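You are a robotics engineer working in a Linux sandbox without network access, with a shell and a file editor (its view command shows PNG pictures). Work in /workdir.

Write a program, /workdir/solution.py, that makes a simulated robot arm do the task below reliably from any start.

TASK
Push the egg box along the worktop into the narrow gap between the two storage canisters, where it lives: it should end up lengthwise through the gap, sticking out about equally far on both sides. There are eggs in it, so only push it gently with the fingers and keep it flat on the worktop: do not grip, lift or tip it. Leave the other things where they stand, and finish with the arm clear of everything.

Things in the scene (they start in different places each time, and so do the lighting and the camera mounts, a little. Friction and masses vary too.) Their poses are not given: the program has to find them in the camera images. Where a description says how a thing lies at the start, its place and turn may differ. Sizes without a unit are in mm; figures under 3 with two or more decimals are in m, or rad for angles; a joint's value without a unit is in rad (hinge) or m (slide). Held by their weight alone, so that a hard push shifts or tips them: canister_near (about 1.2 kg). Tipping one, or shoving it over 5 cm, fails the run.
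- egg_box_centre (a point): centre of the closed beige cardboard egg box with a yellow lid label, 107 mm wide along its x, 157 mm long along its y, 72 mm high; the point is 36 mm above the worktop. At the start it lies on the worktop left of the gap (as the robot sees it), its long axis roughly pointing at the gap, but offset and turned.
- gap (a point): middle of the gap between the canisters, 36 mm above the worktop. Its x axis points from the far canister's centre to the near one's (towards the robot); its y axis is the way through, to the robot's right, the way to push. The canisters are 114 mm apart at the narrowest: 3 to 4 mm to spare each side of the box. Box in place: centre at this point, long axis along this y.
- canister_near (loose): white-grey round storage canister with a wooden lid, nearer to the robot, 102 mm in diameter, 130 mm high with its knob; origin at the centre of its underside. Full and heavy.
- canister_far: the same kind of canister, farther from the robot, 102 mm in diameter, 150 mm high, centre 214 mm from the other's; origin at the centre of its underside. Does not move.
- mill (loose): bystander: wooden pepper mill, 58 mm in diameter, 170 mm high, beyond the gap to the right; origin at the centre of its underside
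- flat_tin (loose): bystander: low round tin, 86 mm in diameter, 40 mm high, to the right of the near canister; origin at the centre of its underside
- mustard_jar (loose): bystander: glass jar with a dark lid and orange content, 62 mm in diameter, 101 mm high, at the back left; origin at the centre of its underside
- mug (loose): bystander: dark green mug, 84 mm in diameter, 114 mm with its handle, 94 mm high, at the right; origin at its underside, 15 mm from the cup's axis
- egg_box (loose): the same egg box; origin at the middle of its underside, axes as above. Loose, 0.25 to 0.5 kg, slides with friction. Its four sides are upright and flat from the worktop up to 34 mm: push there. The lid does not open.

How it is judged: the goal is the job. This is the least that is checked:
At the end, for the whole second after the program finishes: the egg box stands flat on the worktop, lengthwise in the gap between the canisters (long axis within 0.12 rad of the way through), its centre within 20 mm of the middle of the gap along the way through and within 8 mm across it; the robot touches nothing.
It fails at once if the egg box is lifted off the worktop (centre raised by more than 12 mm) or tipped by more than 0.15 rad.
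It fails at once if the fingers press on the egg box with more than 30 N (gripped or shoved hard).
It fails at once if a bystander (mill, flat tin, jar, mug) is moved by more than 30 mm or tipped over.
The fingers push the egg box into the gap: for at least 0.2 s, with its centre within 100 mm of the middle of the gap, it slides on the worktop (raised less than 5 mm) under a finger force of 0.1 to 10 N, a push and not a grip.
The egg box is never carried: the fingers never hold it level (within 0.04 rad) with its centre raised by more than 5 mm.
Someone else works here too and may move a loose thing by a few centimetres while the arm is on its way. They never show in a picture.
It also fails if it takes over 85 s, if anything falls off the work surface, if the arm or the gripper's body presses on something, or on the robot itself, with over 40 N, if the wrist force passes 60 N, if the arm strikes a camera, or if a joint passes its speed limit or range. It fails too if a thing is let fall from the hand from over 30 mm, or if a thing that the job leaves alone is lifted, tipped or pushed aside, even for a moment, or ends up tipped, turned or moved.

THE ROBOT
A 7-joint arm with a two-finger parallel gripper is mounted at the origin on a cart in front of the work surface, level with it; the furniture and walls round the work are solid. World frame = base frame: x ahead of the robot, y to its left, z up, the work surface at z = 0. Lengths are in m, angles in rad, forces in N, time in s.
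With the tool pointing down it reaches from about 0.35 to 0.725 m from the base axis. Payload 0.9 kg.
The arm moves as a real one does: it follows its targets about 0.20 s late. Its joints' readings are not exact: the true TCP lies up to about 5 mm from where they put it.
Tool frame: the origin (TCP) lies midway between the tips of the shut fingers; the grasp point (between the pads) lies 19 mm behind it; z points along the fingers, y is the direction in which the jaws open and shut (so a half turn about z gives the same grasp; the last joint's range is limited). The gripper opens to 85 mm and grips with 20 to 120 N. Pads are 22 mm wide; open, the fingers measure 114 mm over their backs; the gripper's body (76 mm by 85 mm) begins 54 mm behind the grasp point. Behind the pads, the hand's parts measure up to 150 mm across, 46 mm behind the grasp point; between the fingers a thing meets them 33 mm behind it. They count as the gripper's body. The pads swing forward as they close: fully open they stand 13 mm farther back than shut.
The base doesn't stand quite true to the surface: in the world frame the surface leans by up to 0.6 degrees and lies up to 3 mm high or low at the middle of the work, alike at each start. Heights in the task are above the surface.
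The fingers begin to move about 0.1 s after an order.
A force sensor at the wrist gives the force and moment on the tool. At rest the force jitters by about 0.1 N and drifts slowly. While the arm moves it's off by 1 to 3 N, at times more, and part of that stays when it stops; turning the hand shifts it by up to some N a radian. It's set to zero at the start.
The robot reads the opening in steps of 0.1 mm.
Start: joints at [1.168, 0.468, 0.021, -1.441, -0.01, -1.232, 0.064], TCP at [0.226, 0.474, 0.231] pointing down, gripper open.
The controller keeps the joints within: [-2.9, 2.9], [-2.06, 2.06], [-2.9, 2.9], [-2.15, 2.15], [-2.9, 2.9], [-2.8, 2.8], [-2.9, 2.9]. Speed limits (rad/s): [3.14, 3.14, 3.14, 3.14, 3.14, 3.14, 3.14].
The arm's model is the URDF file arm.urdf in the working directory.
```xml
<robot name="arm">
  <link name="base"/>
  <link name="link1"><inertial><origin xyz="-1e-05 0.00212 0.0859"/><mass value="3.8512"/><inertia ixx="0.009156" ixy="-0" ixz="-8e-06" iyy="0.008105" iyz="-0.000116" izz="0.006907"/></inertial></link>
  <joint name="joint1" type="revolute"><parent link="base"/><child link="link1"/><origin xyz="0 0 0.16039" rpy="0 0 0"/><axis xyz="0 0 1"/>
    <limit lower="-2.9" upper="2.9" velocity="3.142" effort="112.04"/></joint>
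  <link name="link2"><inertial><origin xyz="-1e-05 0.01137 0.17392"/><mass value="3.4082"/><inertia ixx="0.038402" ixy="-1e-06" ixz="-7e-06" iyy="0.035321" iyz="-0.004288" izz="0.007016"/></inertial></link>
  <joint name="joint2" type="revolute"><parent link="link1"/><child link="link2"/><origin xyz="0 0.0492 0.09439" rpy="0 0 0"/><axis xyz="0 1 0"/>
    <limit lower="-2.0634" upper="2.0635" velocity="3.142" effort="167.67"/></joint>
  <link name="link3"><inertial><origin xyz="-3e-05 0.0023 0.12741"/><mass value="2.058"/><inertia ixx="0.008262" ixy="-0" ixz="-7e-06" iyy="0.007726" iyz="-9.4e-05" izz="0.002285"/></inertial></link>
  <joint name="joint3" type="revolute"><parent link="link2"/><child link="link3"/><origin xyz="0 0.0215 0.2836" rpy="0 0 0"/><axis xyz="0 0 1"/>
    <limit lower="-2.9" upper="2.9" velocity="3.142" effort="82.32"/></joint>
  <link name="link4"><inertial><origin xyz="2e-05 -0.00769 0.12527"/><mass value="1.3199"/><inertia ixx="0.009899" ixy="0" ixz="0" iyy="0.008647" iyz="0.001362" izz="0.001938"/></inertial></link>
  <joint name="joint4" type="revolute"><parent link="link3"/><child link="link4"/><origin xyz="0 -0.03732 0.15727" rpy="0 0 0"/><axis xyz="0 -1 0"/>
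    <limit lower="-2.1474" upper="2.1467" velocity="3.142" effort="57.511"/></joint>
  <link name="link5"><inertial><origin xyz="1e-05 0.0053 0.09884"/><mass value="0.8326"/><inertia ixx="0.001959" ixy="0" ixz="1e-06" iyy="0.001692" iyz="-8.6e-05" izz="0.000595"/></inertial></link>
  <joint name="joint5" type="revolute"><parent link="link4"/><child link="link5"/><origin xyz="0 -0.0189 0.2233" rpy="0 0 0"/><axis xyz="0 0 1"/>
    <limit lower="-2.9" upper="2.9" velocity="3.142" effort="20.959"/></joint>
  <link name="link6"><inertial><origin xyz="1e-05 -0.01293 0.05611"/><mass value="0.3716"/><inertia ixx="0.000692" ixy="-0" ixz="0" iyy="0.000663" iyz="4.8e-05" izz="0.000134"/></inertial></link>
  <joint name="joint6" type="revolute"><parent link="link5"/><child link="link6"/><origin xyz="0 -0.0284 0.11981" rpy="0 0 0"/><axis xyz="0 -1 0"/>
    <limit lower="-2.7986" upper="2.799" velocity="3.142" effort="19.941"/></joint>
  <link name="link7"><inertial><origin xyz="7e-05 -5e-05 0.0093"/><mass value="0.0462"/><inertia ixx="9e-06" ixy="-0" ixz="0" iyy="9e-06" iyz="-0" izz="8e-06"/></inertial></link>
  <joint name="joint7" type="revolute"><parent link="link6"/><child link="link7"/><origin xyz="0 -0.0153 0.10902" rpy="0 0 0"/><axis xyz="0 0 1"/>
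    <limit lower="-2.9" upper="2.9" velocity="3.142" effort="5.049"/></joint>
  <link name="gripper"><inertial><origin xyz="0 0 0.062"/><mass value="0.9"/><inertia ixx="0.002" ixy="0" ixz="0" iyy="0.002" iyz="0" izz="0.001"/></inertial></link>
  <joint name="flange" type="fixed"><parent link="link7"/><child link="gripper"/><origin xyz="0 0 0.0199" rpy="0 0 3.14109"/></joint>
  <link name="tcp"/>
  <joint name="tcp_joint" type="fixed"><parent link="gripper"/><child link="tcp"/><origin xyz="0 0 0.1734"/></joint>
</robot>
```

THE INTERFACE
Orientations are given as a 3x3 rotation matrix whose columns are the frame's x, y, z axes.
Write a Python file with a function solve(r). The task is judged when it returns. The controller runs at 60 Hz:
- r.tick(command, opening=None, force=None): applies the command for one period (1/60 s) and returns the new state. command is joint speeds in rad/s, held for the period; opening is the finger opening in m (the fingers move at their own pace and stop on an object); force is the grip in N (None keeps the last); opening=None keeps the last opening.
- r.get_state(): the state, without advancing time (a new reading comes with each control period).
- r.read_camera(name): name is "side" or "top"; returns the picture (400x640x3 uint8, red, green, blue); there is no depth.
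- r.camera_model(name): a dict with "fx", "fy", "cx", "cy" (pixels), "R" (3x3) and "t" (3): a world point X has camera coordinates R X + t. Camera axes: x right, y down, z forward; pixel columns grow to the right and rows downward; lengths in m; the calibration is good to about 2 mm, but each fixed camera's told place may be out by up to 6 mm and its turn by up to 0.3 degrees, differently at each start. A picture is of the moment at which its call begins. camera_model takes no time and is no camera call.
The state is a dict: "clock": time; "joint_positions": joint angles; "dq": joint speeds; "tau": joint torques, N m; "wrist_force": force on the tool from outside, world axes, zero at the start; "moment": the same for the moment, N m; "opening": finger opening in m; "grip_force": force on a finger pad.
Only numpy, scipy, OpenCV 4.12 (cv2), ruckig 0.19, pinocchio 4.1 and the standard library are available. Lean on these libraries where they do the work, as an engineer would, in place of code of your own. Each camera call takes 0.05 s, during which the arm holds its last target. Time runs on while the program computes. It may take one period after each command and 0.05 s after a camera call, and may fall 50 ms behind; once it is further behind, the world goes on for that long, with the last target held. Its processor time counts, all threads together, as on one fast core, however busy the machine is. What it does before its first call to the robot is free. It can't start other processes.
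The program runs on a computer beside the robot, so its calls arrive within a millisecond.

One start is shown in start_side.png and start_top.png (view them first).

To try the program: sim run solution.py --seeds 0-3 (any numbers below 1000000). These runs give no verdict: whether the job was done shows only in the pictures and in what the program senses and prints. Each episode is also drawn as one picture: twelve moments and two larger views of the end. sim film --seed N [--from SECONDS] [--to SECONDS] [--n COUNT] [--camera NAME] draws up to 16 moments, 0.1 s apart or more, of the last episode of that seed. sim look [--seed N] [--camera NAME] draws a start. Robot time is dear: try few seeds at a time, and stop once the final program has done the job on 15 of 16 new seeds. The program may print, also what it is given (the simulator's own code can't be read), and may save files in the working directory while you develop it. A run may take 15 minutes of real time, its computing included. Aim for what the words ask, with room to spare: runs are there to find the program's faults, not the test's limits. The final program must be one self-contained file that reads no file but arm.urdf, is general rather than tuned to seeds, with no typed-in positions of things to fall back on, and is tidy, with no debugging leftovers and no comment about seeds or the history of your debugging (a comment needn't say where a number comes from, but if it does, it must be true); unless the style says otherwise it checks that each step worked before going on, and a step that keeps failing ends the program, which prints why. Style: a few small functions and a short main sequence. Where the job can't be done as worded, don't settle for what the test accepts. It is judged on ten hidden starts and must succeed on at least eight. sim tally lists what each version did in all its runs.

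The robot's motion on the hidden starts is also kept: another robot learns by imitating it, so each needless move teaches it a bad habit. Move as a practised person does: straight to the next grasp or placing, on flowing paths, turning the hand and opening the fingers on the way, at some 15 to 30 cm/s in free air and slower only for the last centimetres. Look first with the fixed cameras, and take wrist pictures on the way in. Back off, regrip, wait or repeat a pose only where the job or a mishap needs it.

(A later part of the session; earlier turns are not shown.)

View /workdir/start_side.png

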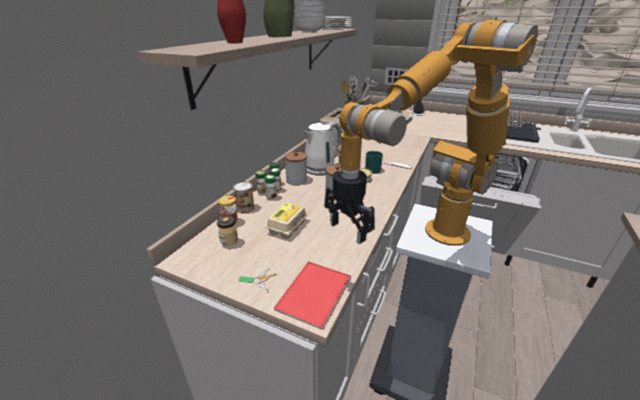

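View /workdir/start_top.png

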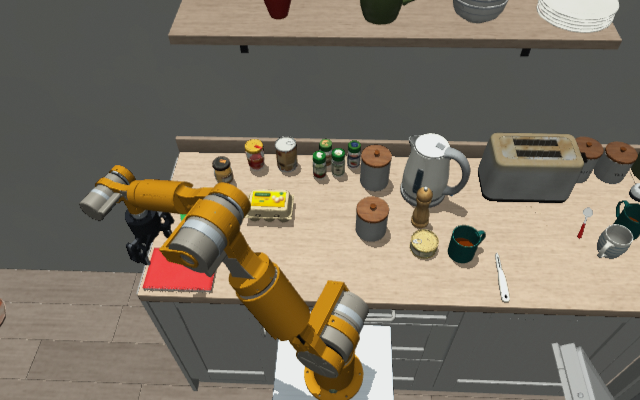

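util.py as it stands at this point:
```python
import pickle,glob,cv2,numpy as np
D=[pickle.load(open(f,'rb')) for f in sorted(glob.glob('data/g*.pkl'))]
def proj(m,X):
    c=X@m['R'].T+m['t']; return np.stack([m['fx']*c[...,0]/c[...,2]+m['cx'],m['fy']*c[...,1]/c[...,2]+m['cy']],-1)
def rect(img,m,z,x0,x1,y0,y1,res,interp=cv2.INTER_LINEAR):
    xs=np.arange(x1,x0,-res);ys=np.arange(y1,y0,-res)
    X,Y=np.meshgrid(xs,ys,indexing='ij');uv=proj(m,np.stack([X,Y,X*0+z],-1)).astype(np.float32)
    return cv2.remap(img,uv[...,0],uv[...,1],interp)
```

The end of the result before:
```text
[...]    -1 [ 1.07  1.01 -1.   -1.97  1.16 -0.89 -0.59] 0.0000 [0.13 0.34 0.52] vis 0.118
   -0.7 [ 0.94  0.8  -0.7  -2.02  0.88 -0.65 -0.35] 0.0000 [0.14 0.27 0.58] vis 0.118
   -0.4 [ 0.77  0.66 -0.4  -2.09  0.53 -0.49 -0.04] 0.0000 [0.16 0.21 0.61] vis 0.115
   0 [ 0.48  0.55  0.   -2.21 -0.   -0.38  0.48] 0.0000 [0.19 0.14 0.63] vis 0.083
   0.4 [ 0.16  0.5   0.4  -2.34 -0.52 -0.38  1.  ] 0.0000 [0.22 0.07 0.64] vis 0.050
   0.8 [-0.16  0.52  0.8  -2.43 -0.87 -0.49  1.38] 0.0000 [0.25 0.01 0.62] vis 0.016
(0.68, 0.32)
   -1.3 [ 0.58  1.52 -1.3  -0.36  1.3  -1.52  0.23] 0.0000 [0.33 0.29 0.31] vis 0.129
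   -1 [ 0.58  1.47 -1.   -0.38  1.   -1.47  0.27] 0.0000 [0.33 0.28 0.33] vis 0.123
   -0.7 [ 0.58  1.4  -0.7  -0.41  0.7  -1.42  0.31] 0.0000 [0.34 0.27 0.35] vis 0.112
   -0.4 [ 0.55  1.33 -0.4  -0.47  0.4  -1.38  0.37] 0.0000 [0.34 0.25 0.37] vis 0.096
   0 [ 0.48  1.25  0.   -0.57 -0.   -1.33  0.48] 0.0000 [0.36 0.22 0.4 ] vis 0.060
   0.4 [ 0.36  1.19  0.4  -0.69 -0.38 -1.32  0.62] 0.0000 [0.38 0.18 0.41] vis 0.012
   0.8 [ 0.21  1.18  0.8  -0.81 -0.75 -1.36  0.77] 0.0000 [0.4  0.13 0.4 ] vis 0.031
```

```bash
cd /workdir; cat > solution.py <<'E'
"""Push the egg box into the gap between the two canisters.

The open fingers push one face of the box at two points, so the box follows the hand as long
as the path asks for little side slip and little turning. Such a path is planned from the
camera pictures and corrected from them during the push. Where a push from behind cannot line
the box up in time, a short push on a long side comes first.

A planar pose is (x, y, heading). The heading of the box is its long axis towards the gap, that
of the gap is the way through, and that of the hand is the way it pushes.
"""
from dataclasses import dataclass

import cv2
import numpy as np
import pinocchio as pin
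import ruckig
from scipy.optimize import least_squares

DT = 1 / 60

# The things
BOX_HALF = np.array([0.0785, 0.0535])
LABEL_HALF, LABEL_Z = np.array([0.055, 0.0325]), 0.072
LID_RADIUS, LID_Z, LID_SPACING = 0.051, (0.106, 0.126), 0.214    # heights: near, far
JAR_RADIUS, JAR_Z = 0.031, 0.099

# The hand
OPENING = 0.072
PAD_HALF = 0.011
HAND_DISCS = np.array([[0, 0, 0.043], [0, 0.055, 0.02], [0, -0.055, 0.02]])  # x, y, radius
PUSH_Z, HOVER_Z = 0.011, 0.125
STANDOFF = 0.018             # between fingers and box while the hand comes down
REACH = (0.335, 0.762)
ELBOW_OUT = -0.7             # joint 3: keeps the arm out of the top camera's view of the box
FORCE_LIMIT = 12.0

# The push
FRICTION_RADIUS = 0.09       # friction moment / friction force of the sliding box
SAFE_LEVER = 0.024           # the push line stays this close to the middle between the fingers
SAFE_SLIP = 0.3              # sideways travel per forward travel
REAR_GRIP = np.array([-BOX_HALF[0] - PAD_HALF, 0, 0])    # hand pose in the box's frame
LOOK_PERIOD = 0.3
MAX_TRIES = 7


class Failure(Exception):
    """The job cannot go on."""


# ---------------------------------------------------------------- geometry

def place(pose, points):
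    """Points (n, 2) given in the frame of pose (..., 3), as (..., n, 2)."""
    pose = np.asarray(pose, float)
    c, s = np.cos(pose[..., 2:]), np.sin(pose[..., 2:])
    return np.stack([pose[..., :1] + c * points[:, 0] - s * points[:, 1],
                     pose[..., 1:2] + s * points[:, 0] + c * points[:, 1]], -1)


def compose(a, b):
    """Pose b, given in the frame of pose a, in the world."""
    c, s = np.cos(a[..., 2]), np.sin(a[..., 2])
    return a + np.stack([c * b[..., 0] - s * b[..., 1], s * b[..., 0] + c * b[..., 1],
                         b[..., 2] + 0 * c], -1)


def relative(a, b):
    """World pose b in the frame of pose a."""
    return compose(a * [0, 0, -1], b - a) + a * [0, 0, 1]


def pose_distance(a, b):
    """About how far an end of the box travels between two poses."""
    return np.linalg.norm((a - b) * [1, 1, BOX_HALF[0]], axis=-1)


# ---------------------------------------------------------------- seeing

CELL = 0.004
GRID = np.stack(np.meshgrid(np.arange(0.25, 0.85, CELL), np.arange(-0.35, 0.65, CELL),
                            indexing="ij"), -1)
KERNEL = np.stack(np.meshgrid(*[np.arange(-20, 21) * CELL] * 2, indexing="ij"), -1)
KERNEL_RADIUS = np.linalg.norm(KERNEL, axis=-1)
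PROBE = np.linspace(-0.008, 0.008, 17)      # where an edge is looked for along its normal


class View:
    """One picture, read on level planes of the world."""

    def __init__(self, image, model):
        self.image, self.model = image.astype(np.float32) + 1, model

    def pixels(self, xy, z):
        m = self.model
        p = xy @ m["R"][:, :2].T + np.multiply.outer(z, m["R"][:, 2]) + m["t"]
        return (p[..., :2] / p[..., 2:] * [m["fx"], m["fy"]] + [m["cx"], m["cy"]]).astype(np.float32)

    def colours(self, xy, z):
        return cv2.split(cv2.remap(self.image, self.pixels(xy, z), None, cv2.INTER_LINEAR,
                                   borderMode=cv2.BORDER_REPLICATE))

    def hides(self, points, radius):
        """Mask of the grid cells of the worktop that lie behind a thick line through points."""
        mask = np.zeros(self.image.shape[:2], np.uint8)
        depth = points @ self.model["R"][2] + self.model["t"][2]
        uv = self.pixels(points[:, :2], points[:, 2]).astype(int).tolist()
        for a, b, d in zip(uv, uv[1:], np.minimum(depth[:-1], depth[1:])):
            cv2.line(mask, a, b, 1, int(2 * radius * self.model["fx"] / d))
        return cv2.remap(mask, self.pixels(GRID, 0.0), None, cv2.INTER_NEAREST) > 0


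def is_yellow(r, g, b):
    return (b < 0.6 * g) & (g > 0.78 * r) & (r > 0.85 * g)


def is_wood(r, g, b):
    return (r > 1.28 * g) & (r < 1.9 * g) & (b > 0.45 * g) & (b < 0.92 * g)


def match(mask, inside, outside=0):
    """For each grid cell, how well the mask fills the shape `inside` and spares `outside`."""
    kernel = (1.0 * inside - 1.0 * outside) / inside.sum()
    return cv2.filter2D(mask.astype(np.float32), -1, kernel.astype(np.float32))


def peak(score):
    cell = np.unravel_index(score.argmax(), score.shape)
    return score[cell], GRID[cell]


def rising_edges(profiles, level):
    """Where each probed profile rises through the level: offset, index, and whether it does."""
    over = profiles - level
    rises = (over[:, :-1] < 0) & (over[:, 1:] >= 0)
    k = np.where(rises, np.abs(PROBE[:-1]), 1).argmin(1)
    a, b = over[np.arange(len(k)), k], over[np.arange(len(k)), k + 1]
    return PROBE[k] + (PROBE[1] - PROBE[0]) * a / np.minimum(a - b, -1e-6), k, rises.any(1)


def edge_step(jacobian, offsets, valid, damping):
    """Robust least-squares step that moves an outline onto the edges found."""
    weighted = jacobian.T * valid / (1 + (offsets / 0.003) ** 2)
    return np.linalg.solve(weighted @ jacobian + np.diag(damping), weighted @ offsets)


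def fit_label(view, pose):
    """Box pose refined on the label's outline, and the share of the outline that was seen."""
    normals = np.repeat([[0, 1], [0, -1], [1, 0], [-1, 0]], [22, 22, 13, 13], axis=0)
    along = np.concatenate([np.linspace(-0.88, 0.88, n) for n in (22, 22, 13, 13)])
    points = (normals + along[:, None] * normals[:, ::-1]) * LABEL_HALF
    jacobian = np.c_[normals, points[:, 0] * normals[:, 1] - points[:, 1] * normals[:, 0]]
    probes = (points[:, None] + normals[:, None] * PROBE[:, None]).reshape(-1, 2)
    rows = np.arange(len(points))
    for _ in range(6):
        r, g, b = view.colours(place(pose, probes).reshape(len(points), -1, 2), LABEL_Z)
        blue = b / g
        level = (np.percentile(blue.min(1), 30) + np.percentile(blue[:, -5:].max(1), 60)) / 2
        offsets, k, valid = rising_edges(blue, level)
        inner, outer = (rows, np.maximum(k - 2, 0)), (rows, np.minimum(k + 4, len(PROBE) - 1))
        valid &= is_yellow(r, g, b)[inner] & (g[outer] > 0.82 * r[outer]) & (g[outer] > 0.6 * g[inner])
        pose = compose(pose, edge_step(jacobian, offsets, valid, [0.1, 0.1, 1e-4]))
    valid &= np.abs(offsets) < 0.003
    return pose, valid.mean() * (valid[normals[:, 0] != 0].sum() >= 5)


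def search_label(view, heading):
    """Best match of the label anywhere on the worktop: score and box pose."""
    yellow = is_yellow(*view.colours(GRID, LABEL_Z))
    found = []
    for angle in heading + np.linspace(-0.96, 0.96, 17):
        beyond = (np.abs(place([0, 0, -angle], KERNEL.reshape(-1, 2))) - LABEL_HALF).max(1)
        beyond = beyond.reshape(KERNEL_RADIUS.shape)
        score, xy = peak(match(yellow, beyond < 0, (beyond > 0.003) & (beyond < 0.015)))
        found.append((score, np.r_[xy, angle]))
    return max(found, key=lambda f: f[0])


def fit_lid(view, centre, z):
    """Centre of a wooden lid refined on its outline, and the share of the outline that was seen."""
    angles = np.linspace(0, 2 * np.pi, 64, endpoint=False)
    normals = np.c_[np.cos(angles), np.sin(angles)]
    for _ in range(6):
        r, g, b = view.colours(centre + normals[:, None] * (LID_RADIUS + PROBE)[:, None], z)
        pale = g / r
        level = (np.median(pale[:, :3]) + pale[:, -3:].mean(1, keepdims=True).clip(0.8, 1)) / 2
        offsets, _, valid = rising_edges(pale, level)
        valid &= is_wood(r, g, b)[:, 0] & (pale[:, -1] > 0.78)
        centre = centre + edge_step(np.c_[normals, normals ** 2], offsets, valid, [0.05] * 4)[:2]
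    return centre, valid.mean()


def find_lids(view):
    """Centres of the near and the far canister, or None unless both are in plain view."""
    ring = (KERNEL_RADIUS > LID_RADIUS + 0.004) & (KERNEL_RADIUS < LID_RADIUS + 0.016)
    near, far = (match(is_wood(*view.colours(GRID, z)), KERNEL_RADIUS < LID_RADIUS, ring) for z in LID_Z)
    first = peak(near)[1]
    second = peak(near * (np.linalg.norm(GRID - first, axis=-1) > 2 * LID_RADIUS))[1]
    first, second = sorted([first, second], key=lambda xy: xy[0])
    second = peak(far * (np.linalg.norm(GRID - second, axis=-1) < LID_RADIUS))[1]
    centres, seen = zip(*(fit_lid(view, xy, z) for xy, z in zip((first, second), LID_Z)))
    return np.array(centres) if min(seen) > 0.65 else None


def find_jar(view, hidden):
    """Centre of the mustard jar, a dark lid above orange content, or None."""
    r, g, b = view.colours(GRID, JAR_Z)
    dark = (g < 0.62 * np.median(g)) & (r < 1.2 * g) & (r > 0.85 * g)
    lid = match(dark, (KERNEL_RADIUS > 0.012) & (KERNEL_RADIUS < JAR_RADIUS),
                0.5 * ((KERNEL_RADIUS > JAR_RADIUS + 0.004) & (KERNEL_RADIUS < JAR_RADIUS + 0.012)))
    r, g, b = view.colours(GRID, 0.03)
    content = match((b < 0.68 * g) & (b > 0.3 * g) & (r > 1.12 * g) & (r < 1.6 * g), KERNEL_RADIUS < 0.014)
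    score, centre = peak(lid * (content > 0.4) * ~hidden)
    return centre if score > 0.35 else None


def find_clutter(view, hidden):
    """Discs (x, y, radius) along the front of the coloured things at the back of the worktop."""
    r, g, b = view.colours(GRID, 0.0)
    coloured = ((r < 0.95 * g) | (r > 1.35 * g) | (b < 0.62 * g)) & ~hidden
    coloured = cv2.morphologyEx(coloured.astype(np.uint8), cv2.MORPH_OPEN, np.ones((3, 3)))
    fronts = [GRID[coloured[:, j].argmax(), j] for j in range(0, GRID.shape[1], 4) if coloured[:, j].any()]
    return np.array([[x + 0.012, y, 0.018] for x, y in fronts]).reshape(-1, 3)


class Scene:
    """Where the things stand, in the top camera's measure; `shift` takes that to the arm's."""

    def __init__(self, arm):
        self.arm = arm
        top, side = arm.look("top"), arm.look("side")
        self.lids = find_lids(top)
        if self.lids is None:
            raise Failure("the two canisters are not to be seen")
        far_lid, seen = fit_lid(side, self.lids[1], LID_Z[1])
        self.shift = np.r_[(far_lid - self.lids[1]) / 2 * (seen > 0.4), 0]
        self.box = None
        if not self.find_box(top):
            score, pose = search_label(side, self.gap[2])
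            if score < 0.3:
                raise Failure("the egg box is not to be seen")
            self.box = fit_label(side, pose)[0] - 2 * self.shift
        hidden = top.hides(arm.skeleton(), 0.09)
        self.jar = find_jar(top, hidden)
        known = [(place(self.box, np.array([[-0.04, 0], [0.04, 0]])), 0.05, 0.07)]
        known += [([xy, xy], np.array([0.02, z]), 0.065) for xy, z in zip(self.lids, LID_Z)]
        if self.jar is not None:
            known.append(([self.jar] * 2, np.array([0.02, JAR_Z]), 0.045))
        for xy, z, radius in known:
            hidden |= top.hides(np.c_[xy, z * np.ones(2)], radius)
        self.clutter = find_clutter(top, hidden | (GRID[..., 0] < self.gap[0]) | (GRID[..., 1] < self.gap[1]))

    @property
    def gap(self):
        dx, dy = self.lids[1] - self.lids[0]
        return np.r_[self.lids.mean(0), np.arctan2(-dx, dy)]

    @property
    def obstacles(self):
        """Discs (x, y, radius) that the hand and the box must keep off."""
        jar = np.empty((0, 3)) if self.jar is None else np.r_[self.jar, JAR_RADIUS]
        return np.vstack([np.c_[self.lids, [LID_RADIUS] * 2], jar, self.clutter])

    def follow_box(self, view, guess):
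        """Take the box's pose from the picture if it shows it near the guess."""
        pose, seen = fit_label(view, guess)
        if seen > 0.45:
            self.box = pose
        return seen > 0.45

    def find_box(self, view):
        score, pose = search_label(view, self.gap[2])
        return score > 0.5 and self.follow_box(view, pose)

    def refresh(self):
        """Look again at everything that can be moved. True if the box was seen."""
        view = self.arm.look("top")
        if not self.follow_box(view, self.box):
            return self.find_box(view)
        lids, jar = find_lids(view), find_jar(view, view.hides(self.arm.skeleton(), 0.07))
        self.lids = self.lids if lids is None else lids
        self.jar = self.jar if jar is None else jar
        return True

    def box_in_place(self):
        along, across, turn = np.abs(relative(self.gap, self.box))
        return along < 0.01 and across < 0.006 and turn < 0.08


# ---------------------------------------------------------------- planning

STEPS = np.linspace(0, 1, 13)


@dataclass
class Push:
    grip: np.ndarray         # hand pose in the box's frame
    boxes: np.ndarray        # box poses from the first touch on

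    def hands(self):
        """Hand poses, the first one short of the box."""
        hands = compose(self.boxes, self.grip)
        return np.vstack([compose(hands[0], np.array([-STANDOFF, 0, 0])), hands])


def rear_push(box, gap, bends):
    """Push from behind up to the mouth of the gap; four numbers bend the path."""
    start = relative(gap, box)
    end = np.array([max(-0.09, 0.4 * start[0]), 0, 0])
    u = STEPS[:, None]
    path = start + u * (end - start)
    path[:, 1:] += u * (1 - u) * (bends[:2] + (2 * u - 1) * bends[2:]) * [0.1, 1]
    return Push(REAR_GRIP, compose(gap, path))


def side_push(box, side, shape):
    """Push on a long face along an arc of the given length, side slip, turn and hand offset."""
    length, slip, turn, offset = shape * [0.1, 1, 1, 0.1]
    course = box[2] + side * np.pi / 2 + slip + turn * (STEPS[1:] + STEPS[:-1]) / 2
    moves = np.c_[length * np.cos(course), length * np.sin(course), np.full(len(course), turn)]
    grip = np.array([offset, -side * (BOX_HALF[1] + PAD_HALF), side * np.pi / 2])
    return Push(grip, box + np.cumsum(np.vstack([np.zeros(3), moves * STEPS[1]]), axis=0))


def risks(push, obstacles, shift):
    """How far a push eats into each of its margins; at about 1 a margin is used up."""
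    frames = push.boxes + [0, 0, push.grip[2]]
    ahead, aside, turn = relative((frames[1:] + frames[:-1]) / 2, frames[1:]).T
    slip, curvature = aside / np.maximum(ahead, 1e-5), turn / np.maximum(ahead, 1e-5)
    behind, offset = place([0, 0, -push.grip[2]], push.grip[None, :2])[0]
    lever = (behind + PAD_HALF) * slip - FRICTION_RADIUS ** 2 * curvature - offset

    hands = push.hands()
    hand_room = np.linalg.norm(place(hands, HAND_DISCS)[:, :, None] - obstacles[:, :2], axis=-1)
    hand_room = (hand_room - HAND_DISCS[:, 2:] - obstacles[:, 2]).min((1, 2))
    beyond = np.abs(relative(push.boxes[1:, None], obstacles)[..., :2]) - BOX_HALF
    box_room = np.linalg.norm(beyond.clip(0), axis=-1) + beyond.max(-1).clip(None, 0)
    box_room = (box_room - obstacles[:, 2]).min(1)
    radius = np.linalg.norm((hands + shift)[:, :2], axis=1)

    excess = np.r_[(np.abs(lever) - SAFE_LEVER) / 0.012, (np.abs(slip) - SAFE_SLIP) / 0.15,
                   (0.016 - hand_room) / 0.01, (0.006 - box_room).clip(0) / 0.006,
                   (REACH[0] - radius) / 0.008, (radius - REACH[1]) / 0.008]
    return np.r_[excess.clip(0), 0.12 * lever / SAFE_LEVER, 0.12 * slip / SAFE_SLIP]


def plan_pushes(scene, side, keep_moving):
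    """Best push from behind, after one on a long side (+1, -1) or none (0): risk and pushes."""
    box, gap, obstacles = scene.box, scene.gap, scene.obstacles

    def pushes(x):
        if not side:
            return [rear_push(box, gap, x)]
        first = side_push(box, side, x[4:])
        return [first, rear_push(first.boxes[-1], gap, x[:4])]

    def residuals(x):
        keep_moving()
        return np.concatenate([risks(push, obstacles, scene.shift) for push in pushes(x)])

    limits = [(-3, 0, 3)] * 4
    if side:
        length = np.clip(abs(relative(gap, box)[1]) / 0.1, 0.3, 1.5)
        limits += [(0.15, length, 2), (-0.5, 0, 0.5), (-0.9, 0, 0.9), (-0.22, 0, 0.22)]
    low, start, high = np.transpose(limits)
    fit = least_squares(residuals, start + 1e-3, bounds=(low, high), ftol=0.005, max_nfev=25)
    return np.abs(fit.fun).max(), pushes(fit.x)


def next_push(scene, keep_moving):
    """The push to make now: straight into the gap where that is safe, else one that lines up."""
    if np.linalg.norm(scene.lids[1] - scene.lids[0]) < LID_SPACING - 0.008:
        raise Failure("the canisters stand too close together for the box")
    if relative(scene.gap, scene.box)[0] > -0.005:
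        raise Failure("the box lies past the middle of the gap or askew in it")
    risk, pushes = plan_pushes(scene, 0, keep_moving)
    if risk > 0.5:
        options = [plan_pushes(scene, side, keep_moving) for side in (1, -1)]
        risk, pushes = min([(risk - 0.25, pushes)] + options, key=lambda option: option[0])
    if risk > 2:
        raise Failure("there is no room to push the box without touching something else")
    push = pushes[0]
    if len(pushes) == 1:
        push.boxes = np.vstack([push.boxes, np.linspace(push.boxes[-1], scene.gap, 10)[1:]])
    return push


# ---------------------------------------------------------------- moving

class Glide:
    """Jerk-limited motion of a few coordinates towards a goal that may change on the way."""

    def __init__(self, start, speed, acceleration):
        self.input = ruckig.InputParameter(len(start))
        self.input.max_velocity, self.input.max_acceleration = speed, acceleration
        self.input.max_jerk = [6 * a for a in acceleration]
        self.input.synchronization = ruckig.Synchronization.Phase
        self.input.current_position = list(start)
        self.path = None
        self.aim(start, 0.0)

    def aim(self, goal, now):
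        if self.path is not None:
            (self.input.current_position, self.input.current_velocity,
             self.input.current_acceleration) = self.path.at_time(min(now - self.began, self.path.duration))
        self.goal, self.began, self.path = np.array(goal, float), now, ruckig.Trajectory(len(goal))
        self.input.target_position = list(goal)
        ruckig.Ruckig(len(goal)).calculate(self.input, self.path)

    def at(self, now):
        return np.array(self.path.at_time(min(now - self.began, self.path.duration))[0])

    def time_left(self, now):
        return self.began + self.path.duration - now


class Arm:
    """Keeps the hand pointing down and moves it as the sum of a free motion and pushing strokes."""

    def __init__(self, robot, model):
        self.robot, self.model, self.data = robot, model, model.createData()
        self.tcp = model.getFrameId("tcp")
        self.state = robot.get_state()
        self.q = np.array(self.state["joint_positions"])
        self.now, self.work = 0.0, 0
        x, y, z, yaw = self.measured()
        self.planar = Glide([x, y, yaw], [0.25, 0.25, 1.3], [0.6, 0.6, 3.0])
        self.height = Glide([z], [0.2], [0.7])
        self.elbow = Glide([self.q[2]], [0.8], [2.0])
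        self.strokes = []
        self.clock = self.state["clock"]

    def measured(self):
        """TCP position and yaw by the joint readings."""
        pin.framesForwardKinematics(self.model, self.data, np.array(self.state["joint_positions"]))
        tcp = self.data.oMf[self.tcp]
        return np.r_[tcp.translation, np.arctan2(tcp.rotation[1, 0], tcp.rotation[0, 0])]

    def skeleton(self):
        tip = self.measured()[:3]
        return np.array([joint.translation for joint in self.data.oMi] + [tip])

    def stroke_offset(self, now):
        return sum((np.array([np.interp(progress.at(now)[0], lengths, column) for column in offsets.T])
                    for progress, lengths, offsets in self.strokes), np.zeros(3))

    def go(self, pose):
        """Head for a planar hand pose; of the two equal jaw turns take the one joint 7 has room for."""
        yaw = (pose[2] + np.pi / 4) % np.pi - np.pi / 4
        self.planar.aim(np.r_[pose[:2], yaw] - self.stroke_offset(np.inf), self.now)
        self.elbow.aim([ELBOW_OUT], self.now)

    def stroke(self, poses):
        """Start along the planar poses, taken relative to the first; returns the progress Glide."""
        lengths = np.r_[0, np.cumsum(pose_distance(poses[1:], poses[:-1]))]
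        progress = Glide([0.0], [0.07], [0.12])
        progress.aim([lengths[-1]], self.now)
        self.strokes.append((progress, lengths, poses - poses[0]))
        return progress

    def joints_at(self, now):
        """Inverse kinematics; near the ends of the elbow's range the hand tilts a little instead."""
        x, y, yaw = self.planar.at(now) + self.stroke_offset(now)
        position, rotation = np.r_[x, y, self.height.at(now)], pin.rpy.rpyToMatrix(np.pi, 0, yaw)
        q = self.q.copy()
        for _ in range(4):
            jacobian = pin.computeFrameJacobian(self.model, self.data, q, self.tcp, pin.LOCAL_WORLD_ALIGNED)
            tcp = pin.updateFramePlacement(self.model, self.data, self.tcp)
            overbent = np.clip(q[3], -2.07, -0.4) - q[3]
            error = np.r_[position - tcp.translation, pin.log3(rotation @ tcp.rotation.T),
                          self.elbow.at(now) - q[2], overbent]
            weights = np.array([1, 1, 1, 0.1, 0.1, 0.1, 0.01, 0.05 * (overbent != 0)])
            rows = weights[:, None] * np.vstack([jacobian, np.eye(7)[2:4]])
            q += np.linalg.solve(rows.T @ rows + 1e-5 * np.eye(7), rows.T @ (weights * error))
        return q

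    def tick(self, lead=0.0):
        """One control period. Time spent on a picture is made up; longer stalls are not."""
        self.now += np.clip(self.robot.get_state()["clock"] - self.clock, 0, 3 * DT) + DT
        speeds = (self.joints_at(self.now + lead) - self.q) / DT
        speeds /= max(1, np.abs(speeds).max() / 2.5)
        self.q += speeds * DT
        self.state = self.robot.tick(speeds, opening=OPENING)
        self.clock = self.state["clock"]

    def keep_moving(self):
        """To be called often during a long computation."""
        self.work += 1
        if self.work % 12 == 0:
            self.tick()

    def run(self, seconds):
        """Move on for a while; stops early with False if the hand meets a hard resistance."""
        end = self.now + seconds
        while self.now < end:
            self.tick()
            if np.linalg.norm(self.state["wrist_force"]) > FORCE_LIMIT:
                return False
        return True

    def look(self, camera):
        """Take a picture. The target stands still meanwhile, so it is first set a little ahead."""
        self.tick(lead=1.5 * DT)
        return View(self.robot.read_camera(camera), self.robot.camera_model(camera))


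# ---------------------------------------------------------------- the job

def approach(arm, scene, push):
    """Bring the fingers down beside the box. False if something has moved or is in the way."""
    stand = relative(push.boxes[0], push.hands()[0])
    obstacles = scene.obstacles
    arm.go(compose(scene.box, stand) + scene.shift)
    arm.height.aim([HOVER_Z], arm.now)
    while arm.planar.time_left(arm.now) > 0.35:
        arm.run(min(LOOK_PERIOD, arm.planar.time_left(arm.now) - 0.35))
        scene.refresh()
        if has_changed(scene, push, obstacles):
            return False
    arm.go(compose(scene.box, stand) + scene.shift)
    arm.height.aim([PUSH_Z], arm.now)
    while arm.height.time_left(arm.now) > 0.2:
        if not arm.run(min(LOOK_PERIOD / 2, arm.height.time_left(arm.now) - 0.2)):
            return False
        scene.refresh()
        if has_changed(scene, push, obstacles):
            return False
    return True


def has_changed(scene, push, obstacles):
    """Whether the scene differs from the one that the push was planned for."""
    now = scene.obstacles
    return (pose_distance(scene.box, push.boxes[0]) > 0.008 or now.shape != obstacles.shape
            or np.abs(now - obstacles).max() > 0.01)


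def follow(arm, scene, push):
    """Make the push, shifting the hand so that the box keeps to its path. False if it does not."""
    progress = arm.stroke(push.hands())
    box_in_hand = relative(push.grip, np.zeros(3))
    origin = arm.planar.goal
    base = push.hands()[0] - arm.strokes[-1][2][0]
    correction = origin + arm.stroke_offset(arm.now) - base
    half_turns = np.array([0, 0, np.pi * round(correction[2] / np.pi)])
    correction -= half_turns
    while progress.time_left(arm.now) > 0:
        if not arm.run(min(LOOK_PERIOD, progress.time_left(arm.now))):
            break
        view = arm.look("top")
        held = compose(arm.measured()[[0, 1, 3]] - half_turns, box_in_hand)
        if progress.at(arm.now)[0] < STANDOFF + 0.02 or not scene.follow_box(view, held - correction):
            continue
        if pose_distance(scene.box, push.boxes).min() > 0.02 or abs(held[2] - scene.box[2]) > 0.12:
            break
        step = 0.6 * ((held - scene.box).clip([-1, -1, -0.025], [1, 1, 0.025]) - correction)
        step /= max(1, pose_distance(step, 0) / 0.003)
        correction += step
        arm.planar.aim(arm.planar.goal + step, arm.now)
    else:
        return True
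    progress.aim(progress.at(arm.now), arm.now)
    return False


def withdraw(arm, push):
    """Back the fingers off the box and rise until they are clear of it."""
    if arm.height.goal[0] == PUSH_Z:
        heading = push.hands()[-1, 2]
        arm.planar.aim(arm.planar.goal - 0.012 * np.array([np.cos(heading), np.sin(heading), 0]), arm.now)
        arm.run(0.15)
        arm.height.aim([HOVER_Z], arm.now)
    while arm.height.at(arm.now)[0] < HOVER_Z - 0.035:
        arm.tick()


def solve(r):
    arm = Arm(r, pin.buildModelFromUrdf("arm.urdf"))
    try:
        scene = Scene(arm)
        for _ in range(MAX_TRIES):
            push = next_push(scene, arm.keep_moving)
            pushed = approach(arm, scene, push) and follow(arm, scene, push)
            withdraw(arm, push)
            if scene.refresh() and scene.box_in_place():
                print("The egg box is in the gap.")
                break
        else:
            raise Failure(f"the box is not in place after {MAX_TRIES} tries")
    except Failure as reason:
        print("Stopped:", reason)
    arm.run(max(arm.height.time_left(arm.now), arm.planar.time_left(arm.now)) + 0.3)
E
cat > off.py <<'E'
from util import *; import solution as S, time,sys
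np.set_printoptions(precision=3,suppress=True,linewidth=220)
class R:
    def __init__(s,d): s.d=d
    def get_state(s): return s.d['s']
    def tick(s,*a,**k): return s.d['s']
    def read_camera(s,n): return s.d[n][0]
    def camera_model(s,n): return s.d[n+'_m']
T=[];sh=[]
for n,d in enumerate(D):
    arm=S.Arm(R(d),S.pin.buildModelFromUrdf('arm.urdf'))
    t0=time.process_time();sc=S.Scene(arm);t1=time.process_time()
    c=[0]
    def km(): c[0]+=1
    o=[S.plan_pushes(sc,s,km) for s in(0,1,-1)];t2=time.process_time()
    p=S.next_push(sc,lambda:0); sh.append(sc.shift)
    top=S.View(d['top'][0],d['top_m'])
    print(n,S.relative(sc.gap,sc.box),'sh',sc.shift[:2],'seen %.2f'%S.fit_label(top,sc.box)[1],'jar',sc.jar,'risk',np.array([a[0] for a in o]),p.grip,'t %.3f %.3f'%(t1-t0,t2-t1),c)
    res=.002;im=rect(d['top'][0],d['top_m'],0.,.28,.88,-.2,.56,res)[...,::-1].copy()
    px=lambda xy:(int((.56-xy[1])/res),int((.88-xy[0])/res))
    for ob in sc.obstacles: cv2.circle(im,px(ob),int(ob[2]/res),(0,0,255),1)
    pl=[p] if p.grip[2]==0 else o[1 if p.grip[2]>0 else 2][1]
    for q in pl:
        for b in q.boxes[::4]: cv2.polylines(im,[np.array([px(v) for v in S.place(b,np.array([[1,1],[1,-1],[-1,-1],[-1,1]])*S.BOX_HALF)])],True,(255,0,0),1)
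        for c_,r_ in zip(S.place(q.hands()[0],S.HAND_DISCS),S.HAND_DISCS[:,2]): cv2.circle(im,px(c_),int(r_/res),(0,255,0),1)
    cv2.putText(im,str(n),(5,20),0,.7,(255,255,255),2);T.append(im)
print(np.mean(sh,0),np.std(sh,0))
cv2.imwrite('t.png',np.vstack([np.hstack(T[i:i+5]) for i in range(0,40,5)]))
E
OMP_NUM_THREADS=1 python off.py
```

View /workdir/t.png

```text
0 [-0.284 -0.044  0.173] sh [-0.006  0.015] seen 0.96 jar [0.766 0.414] risk [0.427 0.427 0.427] [-0.089  0.     0.   ] t 0.466 0.148 [127]
1 [-0.181  0.108  0.005] sh [ 0.003 -0.001] seen 0.84 jar [0.742 0.122] risk [4.693 3.924 0.697] [ 0.     0.065 -1.571] t 0.338 0.140 [124]
2 [-0.265 -0.127 -0.338] sh [0.001 0.001] seen 0.96 jar [0.754 0.442] risk [8.982 0.376 1.372] [ 0.02  -0.065  1.571] t 0.336 0.178 [172]
3 [-0.329  0.066 -0.225] sh [-0.004  0.011] seen 0.96 jar [0.75  0.382] risk [1.81  2.086 0.271] [-0.005  0.065 -1.571] t 0.323 0.174 [164]
4 [-0.204 -0.035 -0.474] sh [0.002 0.006] seen 0.96 jar [0.834 0.286] risk [7.292 0.638 1.033] [ 0.022 -0.065  1.571] t 0.304 0.161 [157]
5 [-0.328 -0.095 -0.007] sh [0.005 0.011] seen 0.81 jar [ 0.73  -0.166] risk [0.601 0.601 0.601] [-0.089  0.     0.   ] t 0.307 0.181 [212]
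6 [-0.327 -0.077 -0.086] sh [-0.002  0.003] seen 0.66 jar [0.754 0.422] risk [0.287 0.287 0.287] [-0.089  0.     0.   ] t 0.586 0.241 [245]
7 [-0.204 -0.062  0.155] sh [-0.003  0.003] seen 0.96 jar [ 0.762 -0.098] risk [0.559 0.343 0.585] [-0.089  0.     0.   ] t 0.334 0.215 [207]
8 [-0.435  0.006  0.248] sh [-0.  0.] seen 0.59 jar [ 0.766 -0.19 ] risk [0.338 0.338 0.338] [-0.089  0.     0.   ] t 0.348 0.196 [187]
Traceback (most recent call last):
  File "/workdir/off.py", line 16, in <module>
    p=S.next_push(sc,lambda:0); sh.append(sc.shift)
  File "/workdir/solution.py", line 380, in next_push
    raise Failure("there is no room to push the box without touching something else")
solution.Failure: there is no room to push the box without touching something else
```

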